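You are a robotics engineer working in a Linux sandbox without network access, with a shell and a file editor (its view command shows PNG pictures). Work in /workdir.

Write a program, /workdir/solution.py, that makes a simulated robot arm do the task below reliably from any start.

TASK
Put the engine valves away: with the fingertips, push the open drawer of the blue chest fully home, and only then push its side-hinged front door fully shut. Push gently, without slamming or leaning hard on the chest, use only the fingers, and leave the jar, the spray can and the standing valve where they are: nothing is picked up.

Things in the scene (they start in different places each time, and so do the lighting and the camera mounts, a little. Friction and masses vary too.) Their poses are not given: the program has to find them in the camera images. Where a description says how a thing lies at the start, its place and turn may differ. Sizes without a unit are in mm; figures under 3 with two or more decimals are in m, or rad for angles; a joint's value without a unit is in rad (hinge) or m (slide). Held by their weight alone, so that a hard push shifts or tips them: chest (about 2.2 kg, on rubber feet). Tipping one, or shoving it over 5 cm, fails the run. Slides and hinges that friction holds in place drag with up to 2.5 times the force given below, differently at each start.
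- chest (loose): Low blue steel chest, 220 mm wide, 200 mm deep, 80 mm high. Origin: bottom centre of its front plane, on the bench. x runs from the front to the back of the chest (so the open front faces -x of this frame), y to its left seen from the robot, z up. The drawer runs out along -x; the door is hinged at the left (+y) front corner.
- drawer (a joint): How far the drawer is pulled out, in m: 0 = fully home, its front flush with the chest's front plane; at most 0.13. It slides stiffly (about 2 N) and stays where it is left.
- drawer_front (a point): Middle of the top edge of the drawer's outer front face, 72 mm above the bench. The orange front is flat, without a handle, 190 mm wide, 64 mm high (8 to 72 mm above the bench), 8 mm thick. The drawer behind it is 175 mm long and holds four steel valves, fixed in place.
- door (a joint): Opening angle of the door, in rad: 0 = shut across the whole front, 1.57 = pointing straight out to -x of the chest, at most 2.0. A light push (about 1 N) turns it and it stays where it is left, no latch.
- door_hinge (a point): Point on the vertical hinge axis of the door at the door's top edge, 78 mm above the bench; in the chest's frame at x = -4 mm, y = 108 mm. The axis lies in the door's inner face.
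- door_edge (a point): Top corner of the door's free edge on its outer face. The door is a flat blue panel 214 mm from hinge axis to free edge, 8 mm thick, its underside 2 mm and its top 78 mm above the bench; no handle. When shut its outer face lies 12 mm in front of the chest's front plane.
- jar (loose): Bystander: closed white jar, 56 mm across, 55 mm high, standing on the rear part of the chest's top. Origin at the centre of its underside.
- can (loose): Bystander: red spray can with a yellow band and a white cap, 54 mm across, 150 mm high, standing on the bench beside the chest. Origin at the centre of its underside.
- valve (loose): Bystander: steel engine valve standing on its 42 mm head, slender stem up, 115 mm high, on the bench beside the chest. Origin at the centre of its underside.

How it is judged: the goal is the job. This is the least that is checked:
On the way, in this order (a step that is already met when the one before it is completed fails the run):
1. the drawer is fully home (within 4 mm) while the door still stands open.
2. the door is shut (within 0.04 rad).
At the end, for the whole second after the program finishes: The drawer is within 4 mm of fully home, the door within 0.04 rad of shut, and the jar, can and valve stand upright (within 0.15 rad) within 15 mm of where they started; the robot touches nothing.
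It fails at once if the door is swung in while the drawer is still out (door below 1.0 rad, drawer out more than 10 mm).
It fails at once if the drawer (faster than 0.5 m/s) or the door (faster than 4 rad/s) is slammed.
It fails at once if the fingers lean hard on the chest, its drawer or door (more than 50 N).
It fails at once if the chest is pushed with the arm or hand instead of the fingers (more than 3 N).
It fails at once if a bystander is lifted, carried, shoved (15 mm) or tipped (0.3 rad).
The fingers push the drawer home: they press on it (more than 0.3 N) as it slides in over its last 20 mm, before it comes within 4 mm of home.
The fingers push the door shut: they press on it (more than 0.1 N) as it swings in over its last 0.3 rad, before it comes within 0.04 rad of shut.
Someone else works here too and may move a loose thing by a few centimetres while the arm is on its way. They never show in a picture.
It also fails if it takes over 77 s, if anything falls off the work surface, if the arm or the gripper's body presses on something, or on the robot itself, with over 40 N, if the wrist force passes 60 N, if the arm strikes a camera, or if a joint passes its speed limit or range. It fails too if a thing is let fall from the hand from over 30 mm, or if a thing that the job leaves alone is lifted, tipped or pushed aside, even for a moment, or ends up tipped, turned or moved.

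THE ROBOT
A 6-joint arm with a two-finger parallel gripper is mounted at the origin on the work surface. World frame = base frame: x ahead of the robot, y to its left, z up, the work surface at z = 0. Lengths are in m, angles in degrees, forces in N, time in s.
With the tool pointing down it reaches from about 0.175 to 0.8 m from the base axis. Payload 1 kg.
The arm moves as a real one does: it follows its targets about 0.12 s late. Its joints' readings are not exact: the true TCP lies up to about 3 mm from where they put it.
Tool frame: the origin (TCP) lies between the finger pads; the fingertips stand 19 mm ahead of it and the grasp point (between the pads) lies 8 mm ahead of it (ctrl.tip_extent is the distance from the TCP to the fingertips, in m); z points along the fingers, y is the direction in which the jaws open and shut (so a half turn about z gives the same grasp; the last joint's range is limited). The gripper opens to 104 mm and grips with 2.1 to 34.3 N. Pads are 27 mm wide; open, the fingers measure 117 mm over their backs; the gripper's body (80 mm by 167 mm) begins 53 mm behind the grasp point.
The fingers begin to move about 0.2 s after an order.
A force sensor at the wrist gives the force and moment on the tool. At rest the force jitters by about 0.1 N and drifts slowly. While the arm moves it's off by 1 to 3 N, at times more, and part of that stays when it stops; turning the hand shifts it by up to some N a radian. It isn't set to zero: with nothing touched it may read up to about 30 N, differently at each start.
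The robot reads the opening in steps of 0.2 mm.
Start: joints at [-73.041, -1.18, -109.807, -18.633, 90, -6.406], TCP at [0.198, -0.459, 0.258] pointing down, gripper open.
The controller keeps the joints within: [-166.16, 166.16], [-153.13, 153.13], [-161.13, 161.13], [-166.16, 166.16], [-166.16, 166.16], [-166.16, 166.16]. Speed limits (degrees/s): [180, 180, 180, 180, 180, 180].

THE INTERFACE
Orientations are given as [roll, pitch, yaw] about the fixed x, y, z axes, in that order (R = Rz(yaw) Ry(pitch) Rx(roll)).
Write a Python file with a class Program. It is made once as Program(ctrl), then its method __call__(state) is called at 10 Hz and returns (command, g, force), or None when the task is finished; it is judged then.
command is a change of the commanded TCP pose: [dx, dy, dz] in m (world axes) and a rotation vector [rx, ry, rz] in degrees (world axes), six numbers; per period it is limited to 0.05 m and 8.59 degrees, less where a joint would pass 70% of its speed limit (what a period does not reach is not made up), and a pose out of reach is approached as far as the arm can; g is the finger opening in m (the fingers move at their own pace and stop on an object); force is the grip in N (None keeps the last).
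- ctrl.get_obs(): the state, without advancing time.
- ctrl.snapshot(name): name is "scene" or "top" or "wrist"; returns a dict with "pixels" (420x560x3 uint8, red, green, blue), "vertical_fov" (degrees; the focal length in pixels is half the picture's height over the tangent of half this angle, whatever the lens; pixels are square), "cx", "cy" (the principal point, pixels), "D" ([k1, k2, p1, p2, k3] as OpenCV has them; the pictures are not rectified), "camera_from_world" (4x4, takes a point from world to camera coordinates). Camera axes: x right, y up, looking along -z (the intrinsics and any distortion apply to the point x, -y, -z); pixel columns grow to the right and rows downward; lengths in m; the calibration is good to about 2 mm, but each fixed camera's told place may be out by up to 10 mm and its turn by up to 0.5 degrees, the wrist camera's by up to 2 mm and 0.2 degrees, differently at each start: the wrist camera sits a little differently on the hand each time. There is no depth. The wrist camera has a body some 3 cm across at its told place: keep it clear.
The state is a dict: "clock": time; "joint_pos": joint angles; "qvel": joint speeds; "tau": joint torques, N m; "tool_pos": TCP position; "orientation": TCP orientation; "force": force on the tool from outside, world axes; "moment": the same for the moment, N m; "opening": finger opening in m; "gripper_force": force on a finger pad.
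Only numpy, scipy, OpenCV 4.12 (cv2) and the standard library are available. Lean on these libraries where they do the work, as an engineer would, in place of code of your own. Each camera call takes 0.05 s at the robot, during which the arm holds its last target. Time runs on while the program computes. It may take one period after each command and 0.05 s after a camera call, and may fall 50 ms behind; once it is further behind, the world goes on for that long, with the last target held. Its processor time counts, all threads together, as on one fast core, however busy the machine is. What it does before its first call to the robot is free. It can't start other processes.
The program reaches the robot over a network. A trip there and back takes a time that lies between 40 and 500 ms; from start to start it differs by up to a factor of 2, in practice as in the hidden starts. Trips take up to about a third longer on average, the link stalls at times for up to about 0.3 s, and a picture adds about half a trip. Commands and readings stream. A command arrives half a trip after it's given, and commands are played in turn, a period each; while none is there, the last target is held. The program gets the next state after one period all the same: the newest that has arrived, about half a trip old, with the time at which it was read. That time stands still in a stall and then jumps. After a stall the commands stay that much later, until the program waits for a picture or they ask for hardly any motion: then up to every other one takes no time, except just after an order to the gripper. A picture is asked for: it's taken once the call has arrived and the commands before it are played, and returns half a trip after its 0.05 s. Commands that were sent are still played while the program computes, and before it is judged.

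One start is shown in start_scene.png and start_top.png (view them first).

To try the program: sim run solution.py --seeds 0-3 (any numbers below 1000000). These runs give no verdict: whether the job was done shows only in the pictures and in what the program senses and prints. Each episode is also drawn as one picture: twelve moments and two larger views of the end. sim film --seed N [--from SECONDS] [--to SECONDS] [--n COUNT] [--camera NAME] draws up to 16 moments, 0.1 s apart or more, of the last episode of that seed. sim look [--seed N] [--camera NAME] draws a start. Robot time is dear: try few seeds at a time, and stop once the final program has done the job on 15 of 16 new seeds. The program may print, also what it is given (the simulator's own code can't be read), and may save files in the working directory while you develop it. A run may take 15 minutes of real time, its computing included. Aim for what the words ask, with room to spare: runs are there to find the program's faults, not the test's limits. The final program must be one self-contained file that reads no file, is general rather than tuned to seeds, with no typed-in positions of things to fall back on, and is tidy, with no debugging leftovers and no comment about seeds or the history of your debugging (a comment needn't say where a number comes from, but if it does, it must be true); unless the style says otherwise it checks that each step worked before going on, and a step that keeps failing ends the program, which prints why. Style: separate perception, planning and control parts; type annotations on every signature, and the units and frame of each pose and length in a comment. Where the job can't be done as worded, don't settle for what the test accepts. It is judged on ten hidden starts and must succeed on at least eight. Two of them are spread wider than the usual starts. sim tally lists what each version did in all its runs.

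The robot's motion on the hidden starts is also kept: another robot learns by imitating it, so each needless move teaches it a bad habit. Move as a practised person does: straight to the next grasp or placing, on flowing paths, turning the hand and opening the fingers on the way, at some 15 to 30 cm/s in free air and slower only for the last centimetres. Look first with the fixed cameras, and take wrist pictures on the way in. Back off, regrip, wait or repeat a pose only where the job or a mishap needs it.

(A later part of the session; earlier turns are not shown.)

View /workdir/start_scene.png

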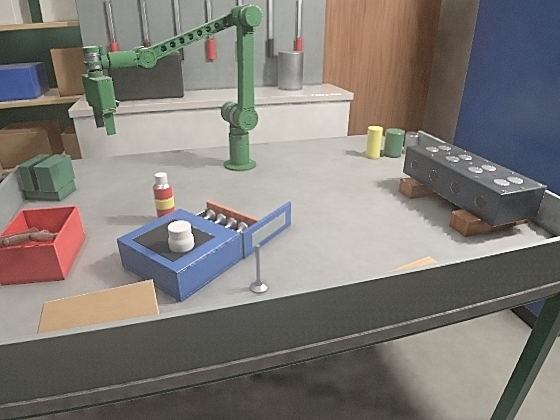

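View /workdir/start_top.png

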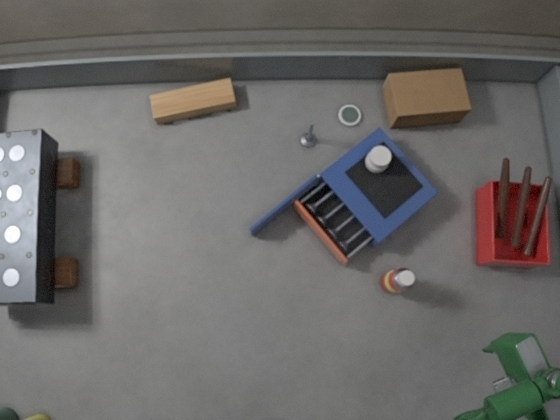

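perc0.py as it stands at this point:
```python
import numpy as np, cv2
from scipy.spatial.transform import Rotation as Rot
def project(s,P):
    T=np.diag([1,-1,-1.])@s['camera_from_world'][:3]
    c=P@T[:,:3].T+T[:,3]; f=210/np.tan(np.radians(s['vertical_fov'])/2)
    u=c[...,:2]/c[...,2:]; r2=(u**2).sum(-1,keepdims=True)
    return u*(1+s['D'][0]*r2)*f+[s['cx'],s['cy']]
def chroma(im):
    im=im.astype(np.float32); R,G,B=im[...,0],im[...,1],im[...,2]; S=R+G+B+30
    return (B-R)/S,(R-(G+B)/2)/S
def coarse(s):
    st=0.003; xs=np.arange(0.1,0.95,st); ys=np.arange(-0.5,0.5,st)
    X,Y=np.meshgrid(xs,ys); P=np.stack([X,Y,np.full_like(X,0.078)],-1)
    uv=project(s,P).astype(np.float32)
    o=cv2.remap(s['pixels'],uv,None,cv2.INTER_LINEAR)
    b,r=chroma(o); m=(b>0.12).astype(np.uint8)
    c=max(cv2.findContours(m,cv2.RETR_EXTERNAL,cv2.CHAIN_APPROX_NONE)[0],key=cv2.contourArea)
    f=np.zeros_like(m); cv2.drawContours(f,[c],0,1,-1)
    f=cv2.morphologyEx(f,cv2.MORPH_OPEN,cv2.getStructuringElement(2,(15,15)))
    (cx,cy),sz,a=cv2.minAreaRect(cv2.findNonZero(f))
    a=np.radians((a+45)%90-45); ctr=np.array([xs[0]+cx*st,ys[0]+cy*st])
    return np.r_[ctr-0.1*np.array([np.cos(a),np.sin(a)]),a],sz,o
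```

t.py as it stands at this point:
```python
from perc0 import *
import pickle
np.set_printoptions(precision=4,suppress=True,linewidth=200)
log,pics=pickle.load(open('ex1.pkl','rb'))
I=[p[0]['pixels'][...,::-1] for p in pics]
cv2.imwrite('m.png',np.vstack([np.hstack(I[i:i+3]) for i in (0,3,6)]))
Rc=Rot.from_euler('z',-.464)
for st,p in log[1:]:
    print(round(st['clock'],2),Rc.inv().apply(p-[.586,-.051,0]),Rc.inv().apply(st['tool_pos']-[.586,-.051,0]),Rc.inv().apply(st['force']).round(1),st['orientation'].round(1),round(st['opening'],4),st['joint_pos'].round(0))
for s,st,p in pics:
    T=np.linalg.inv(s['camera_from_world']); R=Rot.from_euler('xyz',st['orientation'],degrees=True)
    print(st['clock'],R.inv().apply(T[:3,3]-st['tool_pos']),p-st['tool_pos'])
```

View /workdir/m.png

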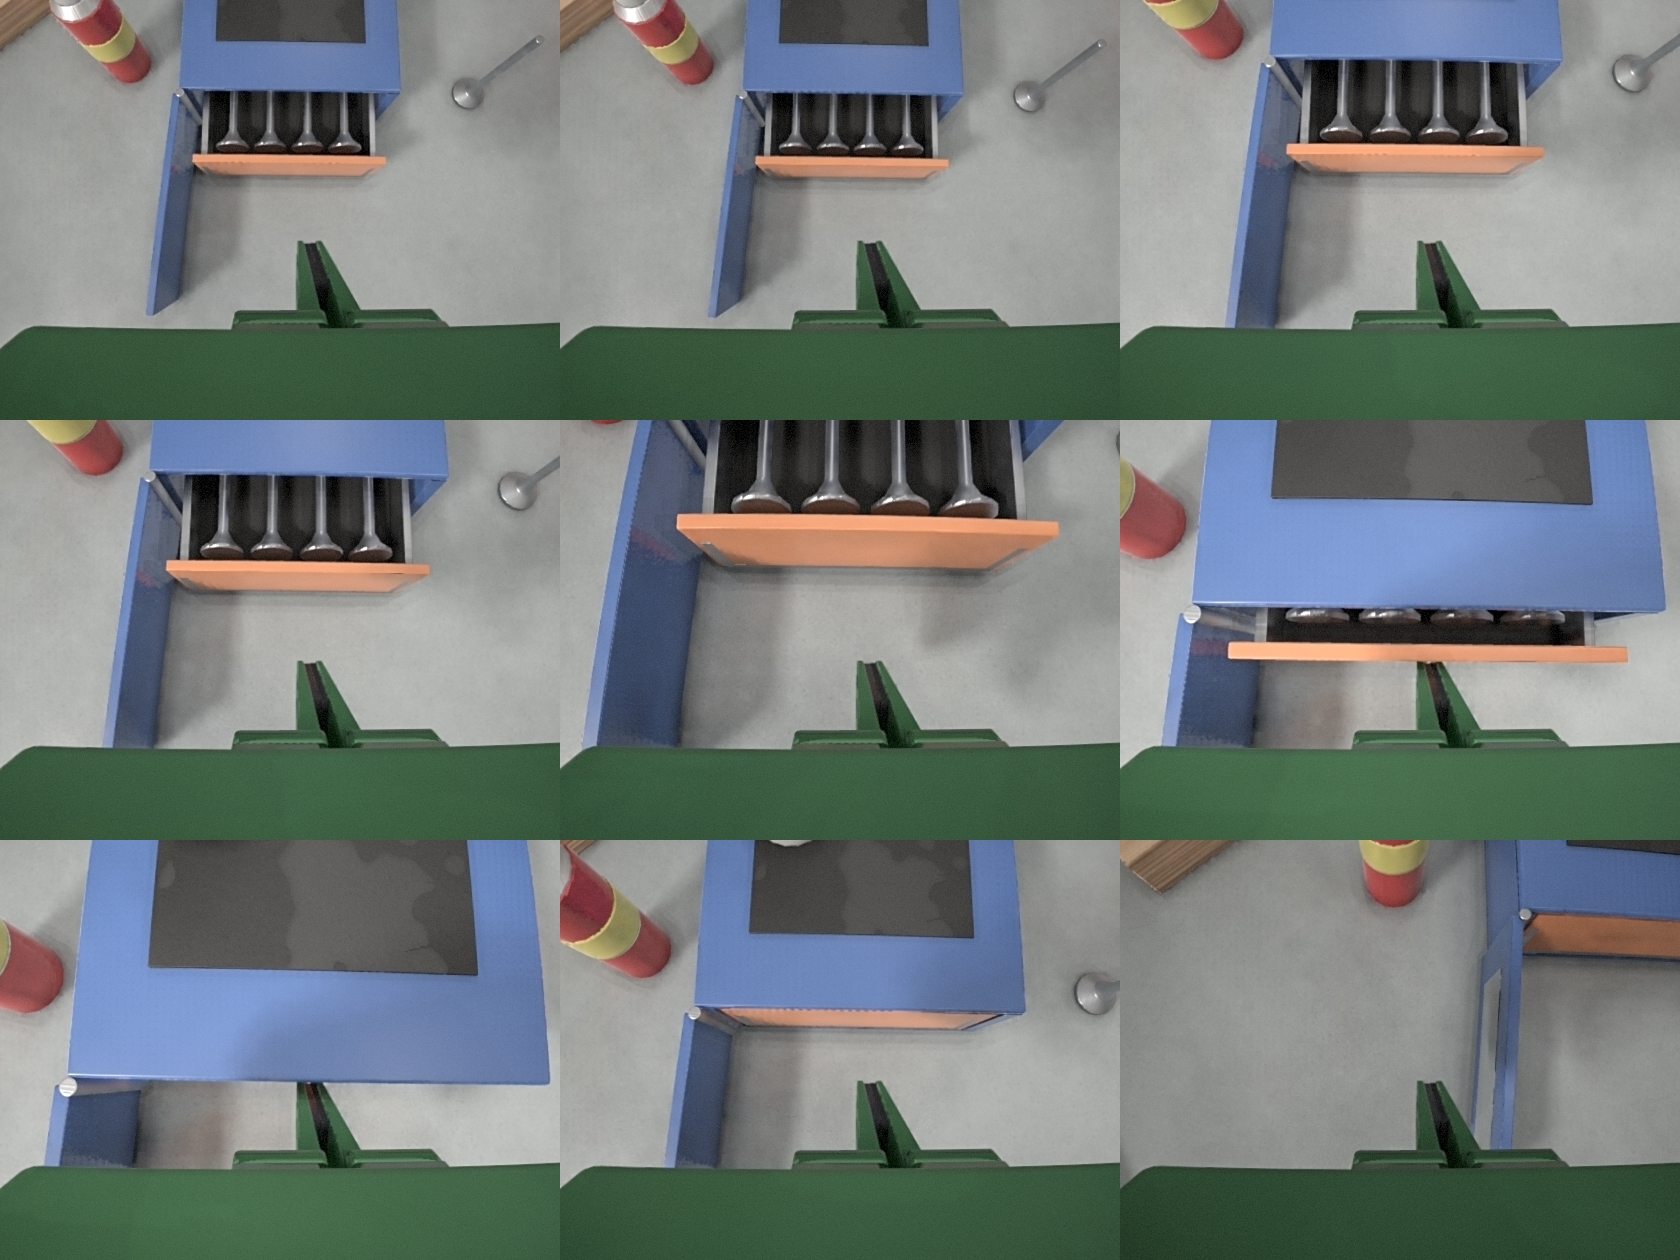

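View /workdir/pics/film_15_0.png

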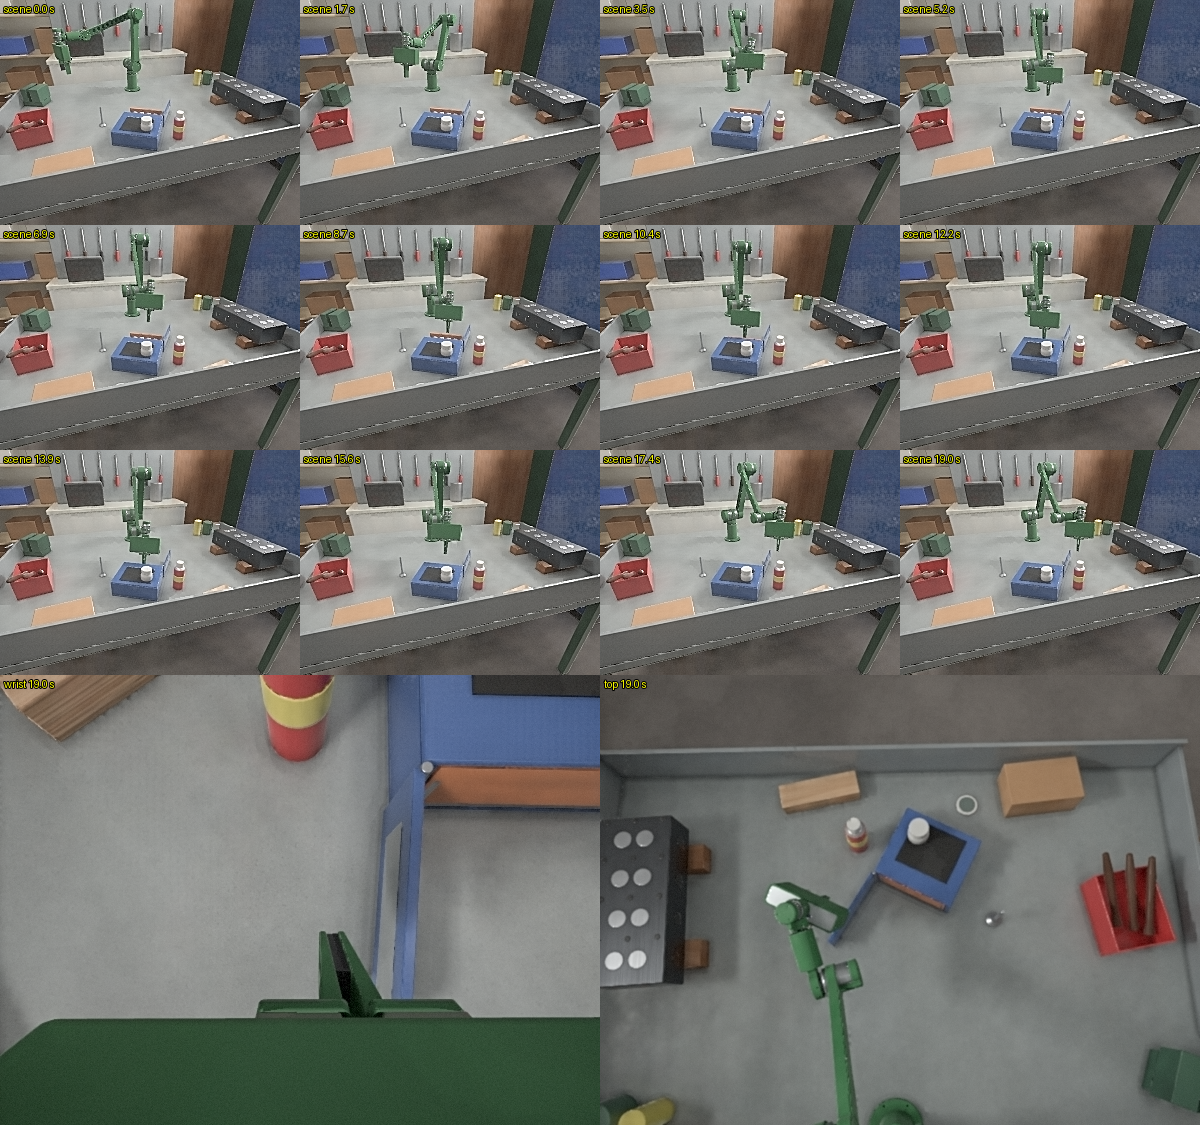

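```bash
cd /workdir; cat > t.py <<'E'
from perc0 import *
import pickle
log,pics=pickle.load(open('ex1.pkl','rb'))
Rc=Rot.from_euler('z',-.464)
out=[]
for k in (1,5,7):
    s=pics[k][0]
    X,Y=np.meshgrid(np.arange(.1,-.06,-.00025),np.arange(.13,-.13,-.00025),indexing='ij')
    P=Rc.apply(np.stack([X,Y,X*0+.08],-1).reshape(-1,3)).reshape(X.shape+(3,))+[.586,-.051,0]
    out.append(cv2.remap(s['pixels'],project(s,P).astype(np.float32),None,cv2.INTER_CUBIC)[...,::-1])
f=cv2.resize(pics[1][0]['pixels'][225:329,255:385,::-1],(1040,832),interpolation=cv2.INTER_CUBIC)[:640]
cv2.imwrite('m.png',np.vstack([np.hstack([out[0],out[1]]),np.hstack([out[2],f])]))
E
python3 t.py; sim film --seed 0 --from 12 --to 16 --n 4 --camera scene
```

View /workdir/m.png

```text
picture: /workdir/pics/part_0_0.png
```

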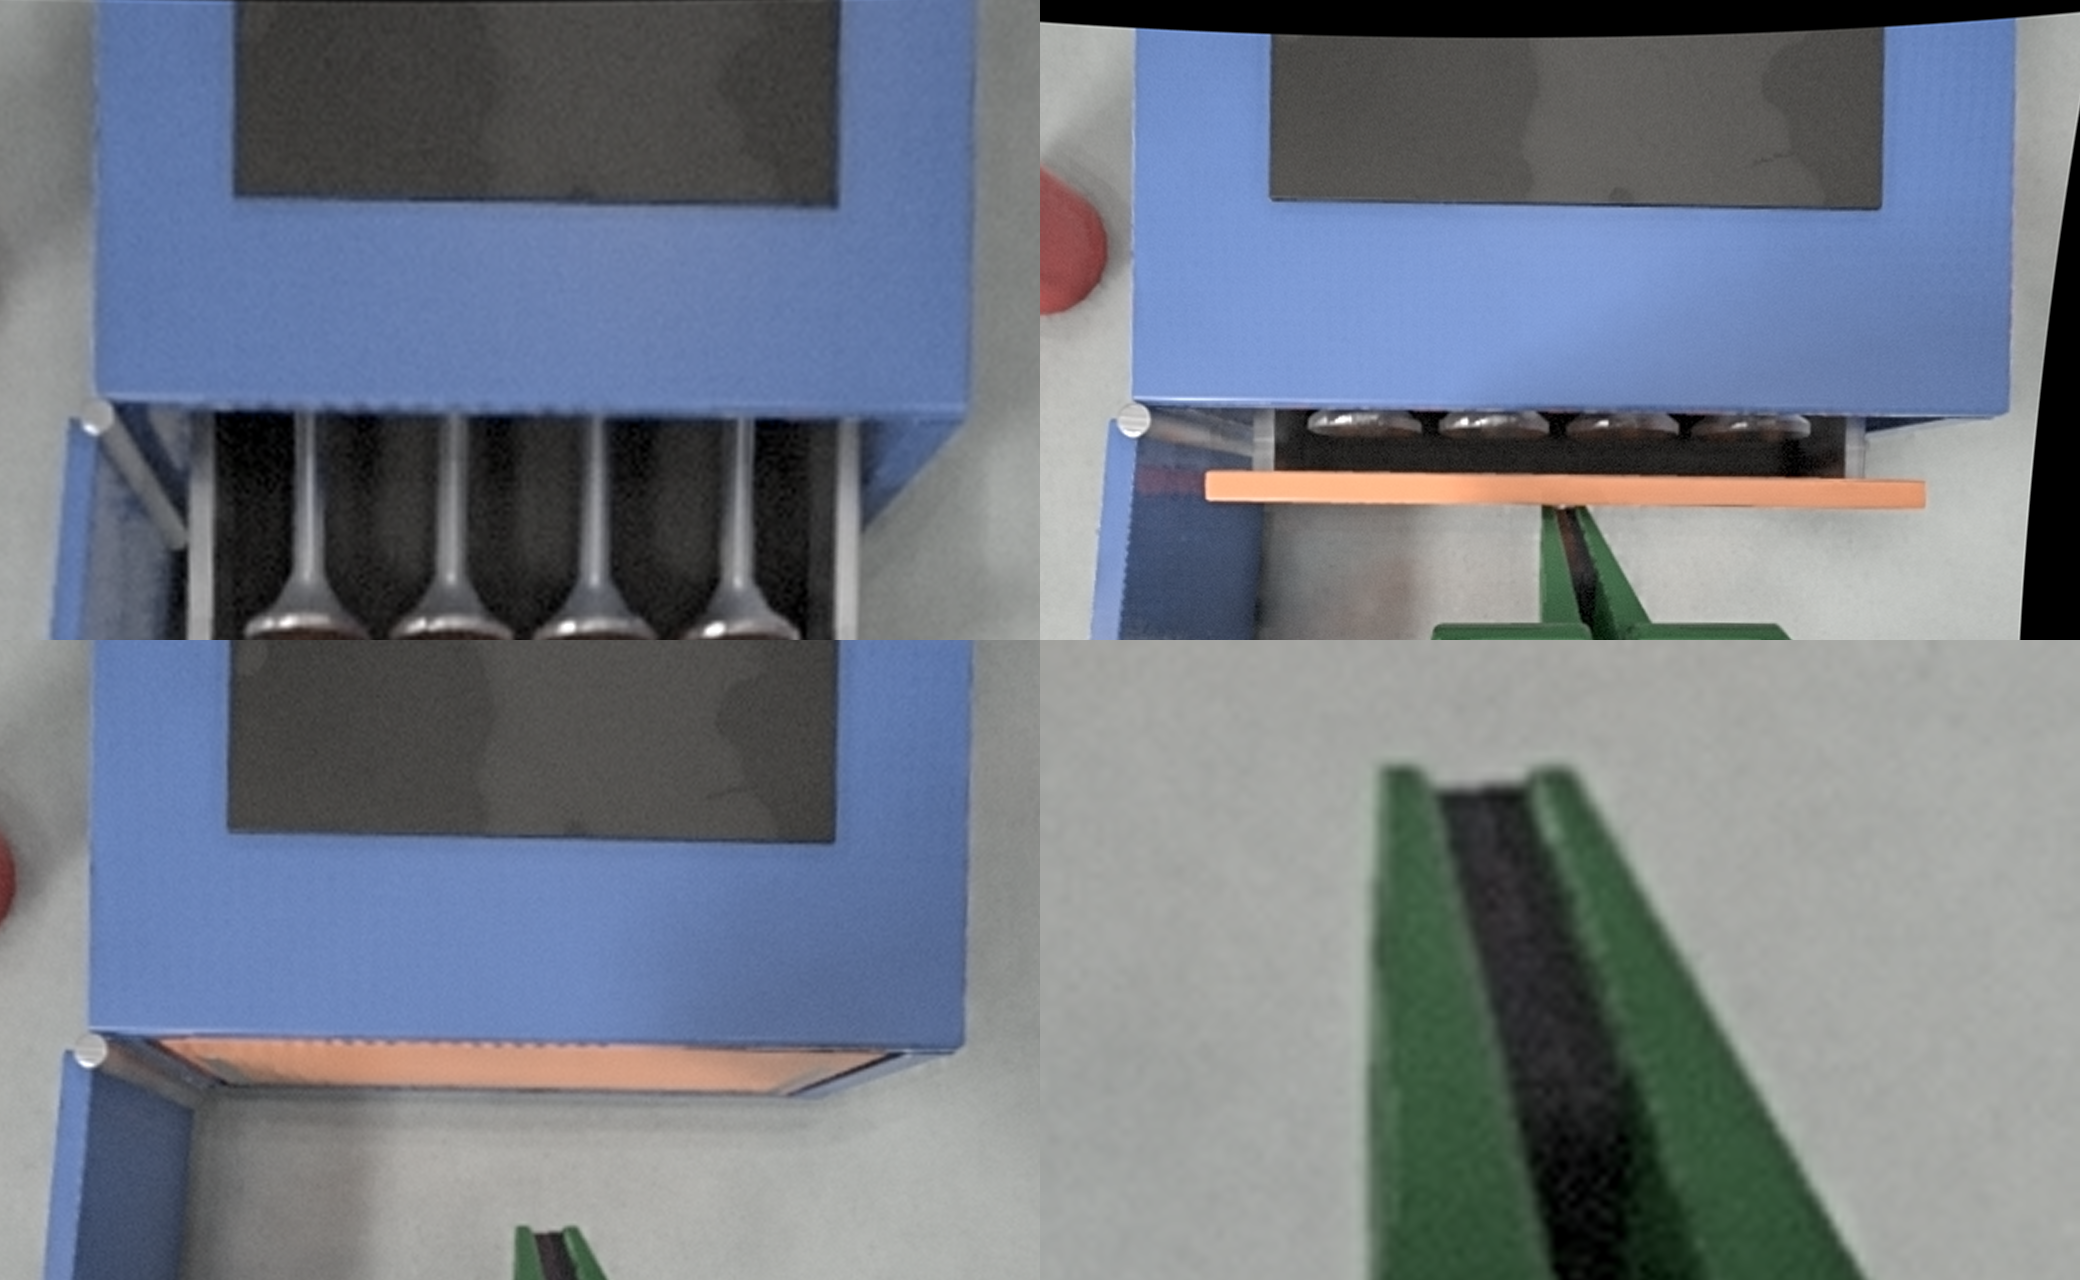

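```bash
cd /workdir; cat > solution.py <<'E'
"""Push the chest's drawer home, then its door shut, with the closed fingertips.

Units are m, rad, N and s unless a comment says otherwise. Frames:
  world  the robot's base: x ahead, y left, z up, the bench at z = 0.
  chest  origin at the bottom centre of the front plane: x to the back, y left, z up.
  part   the chest frame carried along by the drawer, or, for the door, a frame on
         the hinge axis that is parallel to the chest frame when the door is shut.
"""
from __future__ import annotations

from typing import Any, Callable, Generator, NamedTuple, Optional

import cv2
import numpy as np
from scipy.interpolate import BSpline
from scipy.optimize import least_squares
from scipy.spatial.transform import Rotation

Array = np.ndarray
Command = tuple[Array, float, float]  # pose change (m, degrees; world), opening (m), grip (N)
Steps = Generator[Command, None, Any]

cv2.setNumThreads(1)


class TaskError(Exception):
    """A step cannot be done; the message says why."""


# ---------------------------------------------------------------- the chest

BODY, DRAWER, DOOR = range(3)
BOXES = np.array([  # lowest and highest corner of each part, m, part frame
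    [[0.0, -0.110, 0.0], [0.200, 0.110, 0.080]],
    [[0.0, -0.095, 0.008], [0.008, 0.095, 0.072]],
    [[-0.008, -0.214, 0.002], [0.0, 0.0, 0.078]],
])
MAT = np.array([[0.050, -0.075, 0.080], [0.180, 0.075, 0.0815]])  # on the top, m, chest frame
TOP_Z = 0.080  # m above the bench
TOP_PLATE = 0.006  # thickness, m
HINGE = np.array([-0.004, 0.108, 0.0])  # m, chest frame
DOOR_FACE_X = -0.012  # outer face of the shut door, m, chest frame
DRAWER_TRAVEL = 0.13  # m
DOOR_TRAVEL = 2.0  # rad


def turn_z(angle: float) -> Array:
    """Rotation matrix for `angle` (rad) about z."""
    c, s = np.cos(angle), np.sin(angle)
    return np.array([[c, -s, 0.0], [s, c, 0.0], [0.0, 0.0, 1.0]])


class Chest(NamedTuple):
    """The chest's pose and joints."""

    x: float  # origin, m, world
    y: float
    z: float  # near 0: takes up the camera's error in height
    yaw: float  # rad, about world z
    drawer: float  # m out
    door: float  # rad open

    def frame(self, part: int = BODY) -> tuple[Array, Array]:
        """Rotation and origin (m) of a part's frame in the world."""
        rotation, origin = turn_z(self.yaw), np.array(self[:3])
        if part == DRAWER:
            return rotation, origin - self.drawer * rotation[:, 0]
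        if part == DOOR:
            return turn_z(self.yaw - self.door), origin + rotation @ HINGE
        return rotation, origin

    def to_world(self, points: Array, part: int = BODY) -> Array:
        """Points (m) from a part's frame to the world."""
        rotation, origin = self.frame(part)
        return np.asarray(points) @ rotation.T + origin

    def to_part(self, points: Array, part: int = BODY) -> Array:
        """Points (m) from the world to a part's frame."""
        rotation, origin = self.frame(part)
        return (points - origin) @ rotation


# ---------------------------------------------------------------- perception

MIN_SLOPE = 2.5  # weakest colour edge that counts, levels per pixel
MIN_SUPPORT = 0.55  # share of a part's visible outline that a fit has to explain
PRIOR_SPREAD = np.array([0.03, 0.03, 0.004, 0.2, 0.02, 0.2])  # m and rad, ordered as in Chest


class View:
    """One picture with its calibration and colour maps."""

    def __init__(self, shot: dict[str, Any]) -> None:
        red, green, blue = cv2.split(shot["pixels"].astype(np.float32))
        self.height, self.width = red.shape
        self.focal = self.height / 2 / np.tan(np.radians(shot["vertical_fov"]) / 2)  # pixels
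        self.centre = np.array([shot["cx"], shot["cy"]])  # pixels
        self.distortion = np.asarray(shot["D"], float)
        pose = np.diag([1.0, -1.0, -1.0]) @ np.asarray(shot["camera_from_world"])[:3]
        self.rotation, self.shift = pose[:, :3], pose[:, 3]  # world to OpenCV's camera axes, m
        self.eye = -self.rotation.T @ self.shift  # m, world
        self.blue = cv2.GaussianBlur(blue - red, (0, 0), 0.7)  # negative on the orange drawer
        brightness = red + green + blue + 30.0
        self.blue_share = (blue - red) / brightness
        robot = (green - np.maximum(red, blue)) / brightness > 0.05  # the robot is green
        robot = cv2.morphologyEx(robot.astype(np.uint8), cv2.MORPH_OPEN, np.ones((2, 2), np.uint8))
        self.clear = 1.0 - cv2.dilate(robot, np.ones((9, 9), np.uint8)).astype(np.float32)

    def project(self, points: Array) -> Array:
        """Pixels of world points (m); those far outside the field of view stay outside."""
        camera = points @ self.rotation.T + self.shift
        ray = np.clip(camera[..., :2] / np.maximum(camera[..., 2:], 1e-3), -1.2, 1.2)
        k1, k2, p1, p2, k3 = self.distortion
        u, v = ray[..., 0], ray[..., 1]
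        r2 = u * u + v * v
        radial = 1 + r2 * (k1 + r2 * (k2 + r2 * k3))
        bent = np.stack([u * radial + 2 * p1 * u * v + p2 * (r2 + 2 * u * u),
                         v * radial + 2 * p2 * u * v + p1 * (r2 + 2 * v * v)], axis=-1)
        return bent * self.focal + self.centre

    @staticmethod
    def sample(image: Array, pixels: Array, border: int = cv2.BORDER_REPLICATE) -> Array:
        """Values of `image` at a 2-D array of pixels."""
        return cv2.remap(image, pixels.astype(np.float32), None, cv2.INTER_LINEAR, borderMode=border)

    def shows(self, pixels: Array) -> Array:
        """Which of a 2-D array of pixels lie in the picture and off the robot."""
        return self.sample(self.clear, pixels, cv2.BORDER_CONSTANT) > 0.99


class Outline(NamedTuple):
    """Visible points on a part's colour boundary."""

    points: Array  # m, part frame
    pixels: Array
    normals: Array  # unit vectors in the picture, towards the bluer side


class Sighting(NamedTuple):
    """A fitted chest and how much of each part's outline the picture bears out."""

    chest: Chest
    support: tuple[float, ...]  # per part, 0 to 1

    def confirms(self, *parts: int) -> bool:
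        """Whether all these parts were really seen."""
        return all(self.support[part] >= MIN_SUPPORT for part in parts)


def silhouette(box: Array, eye: Array) -> list[tuple[Array, Array]]:
    """End points of the edges that bound a box as seen from `eye` (all m, part frame)."""
    facing = np.array([eye < box[0], eye > box[1]])
    edges = []
    for along, a, b in ((0, 1, 2), (1, 0, 2), (2, 0, 1)):
        for side_a, side_b in np.ndindex(2, 2):
            if facing[side_a, a] != facing[side_b, b]:
                ends = box.copy()
                ends[:, a], ends[:, b] = box[side_a, a], box[side_b, b]
                edges.append((ends[0], ends[1]))
    return edges


def colour_edges(part: int, eye: Array) -> list[tuple[Array, Array, Array, float]]:
    """A part's edges: two ends, a point within (m, part frame), +1 if within is bluer or -1."""
    box = BOXES[part]
    if part != BODY:
        return [(a, b, box.mean(0), 1.0 if part == DOOR else -1.0) for a, b in silhouette(box, eye)]
    # The front is open, so there the blue ends at the top plate.
    edges = [(a, b, box.mean(0), 1.0) for a, b in silhouette(box, eye) if b[0] > 0.0]
    lip = TOP_Z - TOP_PLATE if eye[0] < 0.0 else TOP_Z
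    edges.append((np.array([0.0, -0.085, lip]), np.array([0.0, 0.085, lip]),
                  np.array([0.05, 0.0, TOP_Z]), 1.0))
    return edges + [(a, b, MAT.mean(0), -1.0) for a, b in silhouette(MAT, eye)]


def entry_along_rays(box: Array, eye: Array, points: Array) -> Array:
    """Where rays from `eye` (0) through `points` (1) enter a box; inf if they miss it."""
    rays = points - eye
    crossings = (box[:, None] - eye) / np.where(np.abs(rays) < 1e-9, 1e-9, rays)
    enter, leave = crossings.min(0).max(1), crossings.max(0).min(1)
    return np.where(enter < leave, enter, np.inf)


def outline(view: View, chest: Chest, part: int, spacing: float = 0.006) -> Outline:
    """Points about `spacing` (m) apart where the picture should show a part's edge."""
    rows = []
    for a, b, within, sign in colour_edges(part, chest.to_part(view.eye, part)):
        count = max(1, int(np.linalg.norm(b - a) / spacing))
        points = a + np.outer(np.arange(1, count + 1) / (count + 1), b - a)
        rows.append(np.hstack([points, points + 0.01 * (b - a),
                               np.tile(np.append(within, sign), (count, 1))]))
    table = np.vstack(rows)
    world = chest.to_world(table[:, :9].reshape(-1, 3, 3), part)
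    pixels, further, within = view.project(world).swapaxes(0, 1)
    normals = (further - pixels)[:, ::-1] * [1.0, -1.0]
    normals /= np.linalg.norm(normals, axis=1, keepdims=True) + 1e-9
    normals *= (np.sign(np.sum(normals * (within - pixels), axis=1)) * table[:, 9])[:, None]
    keep = view.shows(pixels[:, None] + normals[:, None] * [[-3.0], [3.0]]).all(1)
    for other in {BODY, DRAWER, DOOR} - {part}:
        both_blue = DRAWER not in (part, other)  # no edge to see, whichever is in front
        box = BOXES[other] + np.array([[-1.0], [1.0]]) * (0.002 if both_blue else 0.0)
        entry = entry_along_rays(box, chest.to_part(view.eye, other), chest.to_part(world[:, 0], other))
        keep &= np.isinf(entry) if both_blue else entry > 0.98
    return Outline(table[keep, :3], pixels[keep], normals[keep])


def find_edges(view: View, line: Outline, reach: int) -> tuple[Array, Array]:
    """Offset (pixels) and slope of the steepest colour step within `reach` pixels of each point."""
    if not len(line.points):
        return np.zeros(0), np.zeros(0)
    offsets = np.arange(-reach - 2.0, reach + 3.0)
    profile = view.sample(view.blue, line.pixels[:, None] + line.normals[:, None] * offsets[:, None])
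    slope = (profile[:, 2:] - profile[:, :-2]) / 2
    best = slope[:, 1:-1].argmax(1) + 1
    before, peak, after = (slope[np.arange(len(best)), best + k] for k in (-1, 0, 1))
    fraction = 0.5 * (after - before) / np.maximum(2 * peak - before - after, 1e-6)
    is_peak = (peak >= before) & (peak >= after)
    return offsets[best + 1] + np.clip(fraction, -0.5, 0.5), np.where(is_peak, peak, 0.0)


def fit_step(view: View, chest: Chest, prior: Chest, reach: int) -> Chest:
    """Match the model's outline to edges within `reach` pixels and solve for the chest."""
    lines = [outline(view, chest, part) for part in range(3)]
    offsets, slopes = np.hstack([find_edges(view, line, reach) for line in lines])
    weights = np.where(slopes > MIN_SLOPE, np.minimum(slopes / 10.0, 1.0), 0.0)
    normals = np.vstack([line.normals for line in lines])
    targets = np.vstack([line.pixels for line in lines]) + normals * offsets[:, None]

    def residuals(values: Array) -> Array:
        world = np.vstack([Chest(*values).to_world(line.points, part) for part, line in enumerate(lines)])
        misses = np.sum((view.project(world) - targets) * normals, axis=1)
        return np.concatenate([weights * misses, (values - prior) / PRIOR_SPREAD])

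    result = least_squares(residuals, np.array(chest), loss="soft_l1", f_scale=0.5,
                           x_scale=PRIOR_SPREAD, ftol=1e-3, max_nfev=12)
    return Chest(*result.x)


def refine(view: View, guess: Chest) -> Sighting:
    """Fit a chest that is known to within a few pixels."""
    chest = guess
    for reach in (8, 4, 2):
        chest = fit_step(view, chest, guess, reach)
    support = []
    for part in range(3):
        offsets, slopes = find_edges(view, outline(view, chest, part), 3)
        support.append(np.sum((np.abs(offsets) < 1.5) & (slopes > MIN_SLOPE)) / max(len(offsets), 8))
    return Sighting(chest, tuple(support))


def scan_joint(view: View, chest: Chest, part: int, values: Array) -> Chest:
    """The chest with the drawer (m) or the door (rad) at the value that shows the best outline."""
    def contrast(candidate: Chest) -> float:
        line = outline(view, candidate, part, spacing=0.015)
        if not len(line.points):
            return 0.0
        sides = view.sample(view.blue, line.pixels[:, None] + line.normals[:, None] * [[-2.5], [2.5]])
        own_colour = np.minimum(sides, 0.0) if part == DRAWER else np.maximum(sides, 0.0)
        return float(np.sum(own_colour[:, 1] - own_colour[:, 0])) / max(len(sides), 10)

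    name = "drawer" if part == DRAWER else "door"
    return max((chest._replace(**{name: value}) for value in values), key=contrast)


def match_top(view: View, centre: Array, half_size: float, yaws: Array) -> list[Chest]:
    """Likely poses of the blue top, best first, in a square (m, world) and among `yaws` (rad)."""
    cell, radius = 0.005, 34  # m, cells
    axis = np.arange(-half_size - radius * cell, half_size + radius * cell, cell)
    xs, ys = np.meshgrid(centre[0] + axis, centre[1] + axis)
    pixels = view.project(np.dstack([xs, ys, np.full_like(xs, TOP_Z)]))
    blueness = np.clip((view.sample(view.blue_share, pixels) - 0.09) / 0.05, -1.0, 1.0)
    blueness = (blueness * view.shows(pixels)).astype(np.float32)
    middle = BOXES[BODY].mean(0) * [1, 1, 0]  # m, chest frame
    steps = np.arange(-radius, radius + 1) * cell
    grid = np.dstack([*np.meshgrid(steps, steps), np.zeros((len(steps), len(steps)))])

    def covers(box: Array, points: Array, margin: float = 0.0) -> Array:
        return np.all((points > box[0] - margin)[..., :2] & (points < box[1] + margin)[..., :2], axis=-1)

    scores, poses = [], []
    for yaw in yaws:
        local = grid @ turn_z(yaw) + middle
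        rim = covers(BOXES[BODY], local) & ~covers(MAT, local)
        template = np.where(rim, 1.0, -0.5 * covers(BOXES[BODY], local, 0.025)).astype(np.float32)
        _, score, _, (col, row) = cv2.minMaxLoc(cv2.matchTemplate(blueness, template, cv2.TM_CCORR))
        found = np.array([xs[0, col + radius], ys[row + radius, 0], 0.0])
        scores.append(score)
        poses.append(Chest(*(found - turn_z(yaw) @ middle), yaw, 0.0, np.pi / 2))
    padded = np.pad(scores, 1, constant_values=-np.inf)
    peaks = np.flatnonzero((padded[1:-1] >= padded[:-2]) & (padded[1:-1] > padded[2:]))
    return [poses[i] for i in sorted(peaks, key=lambda i: -scores[i])[:3]]


def search(view: View, centre: Array, half_size: float, yaws: Array) -> Optional[Chest]:
    """Find the chest and both its joints in a square (m, world), among `yaws` (rad)."""
    for chest in match_top(view, centre, half_size, yaws):
        chest = scan_joint(view, chest, DRAWER, np.arange(0.0, DRAWER_TRAVEL + 0.01, 0.004))
        chest = scan_joint(view, chest, DOOR, np.arange(0.0, DOOR_TRAVEL + 0.1, 0.04))
        sighting = refine(view, chest)
        if sighting.confirms(BODY, DRAWER, DOOR):
            return sighting.chest
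    return None
E
cat > dbg.py <<'E'
import numpy as np,cv2
from solution import *
def draw(shot,ch,sc=2):
    v=View(shot); im=cv2.resize(shot['pixels'][...,::-1],None,fx=sc,fy=sc,interpolation=cv2.INTER_CUBIC)
    for part in range(3):
        l=outline(v,ch,part); o,s=find_edges(v,l,3)
        for p,a,b in zip(l.pixels,o,s):
            cv2.circle(im,tuple(((p+.5)*sc*16-8).astype(int)),20,(0,255,255) if abs(a)<1.5 and b>MIN_SLOPE else (0,0,255),-1,cv2.LINE_AA,4)
    return im
def load():
    import glob,pickle
    return [pickle.load(open(f,'rb')) for f in sorted(glob.glob('data/*'),key=lambda f:int(f[6:].split('_')[0]))]
np.set_printoptions(precision=4,suppress=True,linewidth=200)
E
cat > t.py <<'E'
from dbg import *
import time,pickle
out=[]
for d in load():
  for n in ('top','scene'):
    t=time.time(); v=View(d[n]); c=search(v,np.array([.6,0]),.35,np.radians(np.arange(-90,91,6))); t=time.time()-t
    if c is None: print(n,None); continue
    print(n,np.array(c),np.array(refine(v,c).support),round(t,3))
    if n=='top': out.append(draw(d[n],c)[160:660,300:860])
cv2.imwrite('m.png',np.vstack([np.hstack(out[i:i+3]) for i in (0,3)]))
log,pics=pickle.load(open('ex1.pkl','rb')); out=[]
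c=search(View(pics[0][0]),np.array([.67,-.09]),.08,-.46+np.radians(np.arange(-20,21,4))); print(c)
for k,(s,st,p) in enumerate(pics):
    v=View(s); t=time.time()
    if k==5: c=c._replace(drawer=.025)
    if k==6: c=c._replace(drawer=0)
    r=refine(v,c); c=r.chest; print(np.array(c),np.array(r.support),time.time()-t,c.to_part(st['tool_pos']))
    out.append(draw(s,c,1.3))
cv2.imwrite('m2.png',np.vstack([np.hstack(out[i:i+3]) for i in (0,3,6)]))
E
OMP_NUM_THREADS=1 python3 t.py
```

View /workdir/m.png

View /workdir/m2.png

```text
top [ 0.5906 -0.0524 -0.0012 -0.4789  0.0691  1.6577] [0.9464 1.     0.6071] 0.149
scene [ 0.5726 -0.0512  0.0062 -0.4769  0.08   -0.0307] [0.8941 0.9524 0.5   ] 0.132
top [ 0.6155  0.0826 -0.0079 -0.0213  0.0624  1.6018] [0.9955 0.6667 0.619 ] 0.131
scene [ 0.6129  0.0709 -0.0091 -0.0153  0.0648  1.6149] [0.7798 0.8511 0.9804] 0.129
top [ 0.5765 -0.0316 -0.0029 -0.2021  0.0908  1.6252] [1.     1.     0.8214] 0.131
scene None
top [ 0.607  -0.0172 -0.0007 -0.5542  0.0748  1.5761] [0.9958 1.     0.6098] 0.123
scene [ 0.5846 -0.0109 -0.0081 -0.5557  0.0827 -0.0624] [0.9337 1.     0.25  ] 0.127
top [ 0.5534 -0.0064 -0.0133 -0.3351  0.0615  1.7293] [0.9955 1.     0.5647] 0.123
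scene [ 0.5492 -0.0056  0.0064 -0.3303  0.0705 -0.0136] [0.994  1.     0.9167] 0.102
top [ 0.5308  0.1353 -0.0175 -0.4553  0.0927  1.5333] [0.9409 0.9881 0.7128] 0.097
scene None
top [ 0.5995 -0.0376 -0.0021 -0.2047  0.1004  1.6739] [0.9732 0.9881 0.6786] 0.09
scene None
top [ 0.5146  0.0001 -0.0037 -0.3688  0.087   1.8552] [0.9911 1.     0.6235] 0.099
scene None
top [ 0.6512 -0.0009 -0.0066  0.0664  0.0683  1.7665] [0.9509 0.7976 0.8571] 0.09
scene None
top [ 0.555   0.0091 -0.0014 -0.235   0.0862  1.7415] [0.9777 1.     0.5765] 0.092
scene None
top [ 0.6483 -0.0984 -0.0093 -0.2726  0.0605  1.8422] [1.     0.9524 0.631 ] 0.095
scene None
top [ 0.5725 -0.0459 -0.0077 -0.3396  0.0972  1.7156] [0.9598 1.     0.5714] 0.094
scene None
Chest(x=np.float64(0.5845977440765358), y=np.float64(-0.053169322836304475), z=np.float64(-0.0001400501238963451), yaw=np.float64(-0.47831873168442696), drawer=np.float64(0.072425284899655), door=np.float64(1.6465086612193356))
[ 0.5846 -0.0532 -0.0001 -0.4782  0.0724  1.6467] [1.     0.9286 0.9506] 0.01790595054626465 [-0.165  -0.0023  0.2205]
[ 0.5845 -0.0532 -0.0002 -0.4779  0.0724  1.6472] [1.     0.9286 0.9512] 0.01980423927307129 [-0.164  -0.0017  0.2208]
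[ 0.5849 -0.0535 -0.0004 -0.4792  0.0731  1.6473] [1.     0.9286 0.9538] 0.018549203872680664 [-0.1535 -0.0028  0.1419]
[ 0.5849 -0.0536 -0.0004 -0.4782  0.0732  1.6487] [1.     0.9048 0.9692] 0.019222021102905273 [-0.1545 -0.0015  0.141 ]
[ 0.6131 -0.0639 -0.0071 -0.4796  0.0999  1.643 ] [0.     0.9524 0.4375] 0.02211904525756836 [-0.1847 -0.0055  0.0775]
[ 0.6081 -0.0639 -0.002  -0.4726  0.0266  1.6358] [0.1687 0.1429 0.6667] 0.026365041732788086 [-0.0698 -0.0012  0.0726]
[ 0.6018 -0.0606  0.     -0.4813  0.      1.6303] [0.3883 0.     0.4412] 0.026072025299072266 [-0.0366 -0.0003  0.0703]
[ 0.5964 -0.058  -0.0002 -0.4806  0.      1.6436] [0.5135 0.     0.881 ] 0.023216724395751953 [-0.0768 -0.0014  0.1307]
[ 0.585  -0.0535 -0.0011 -0.4835 -0.001   1.6458] [1. 1. 1.] 0.03145122528076172 [-0.1382  0.1779  0.1316]
```

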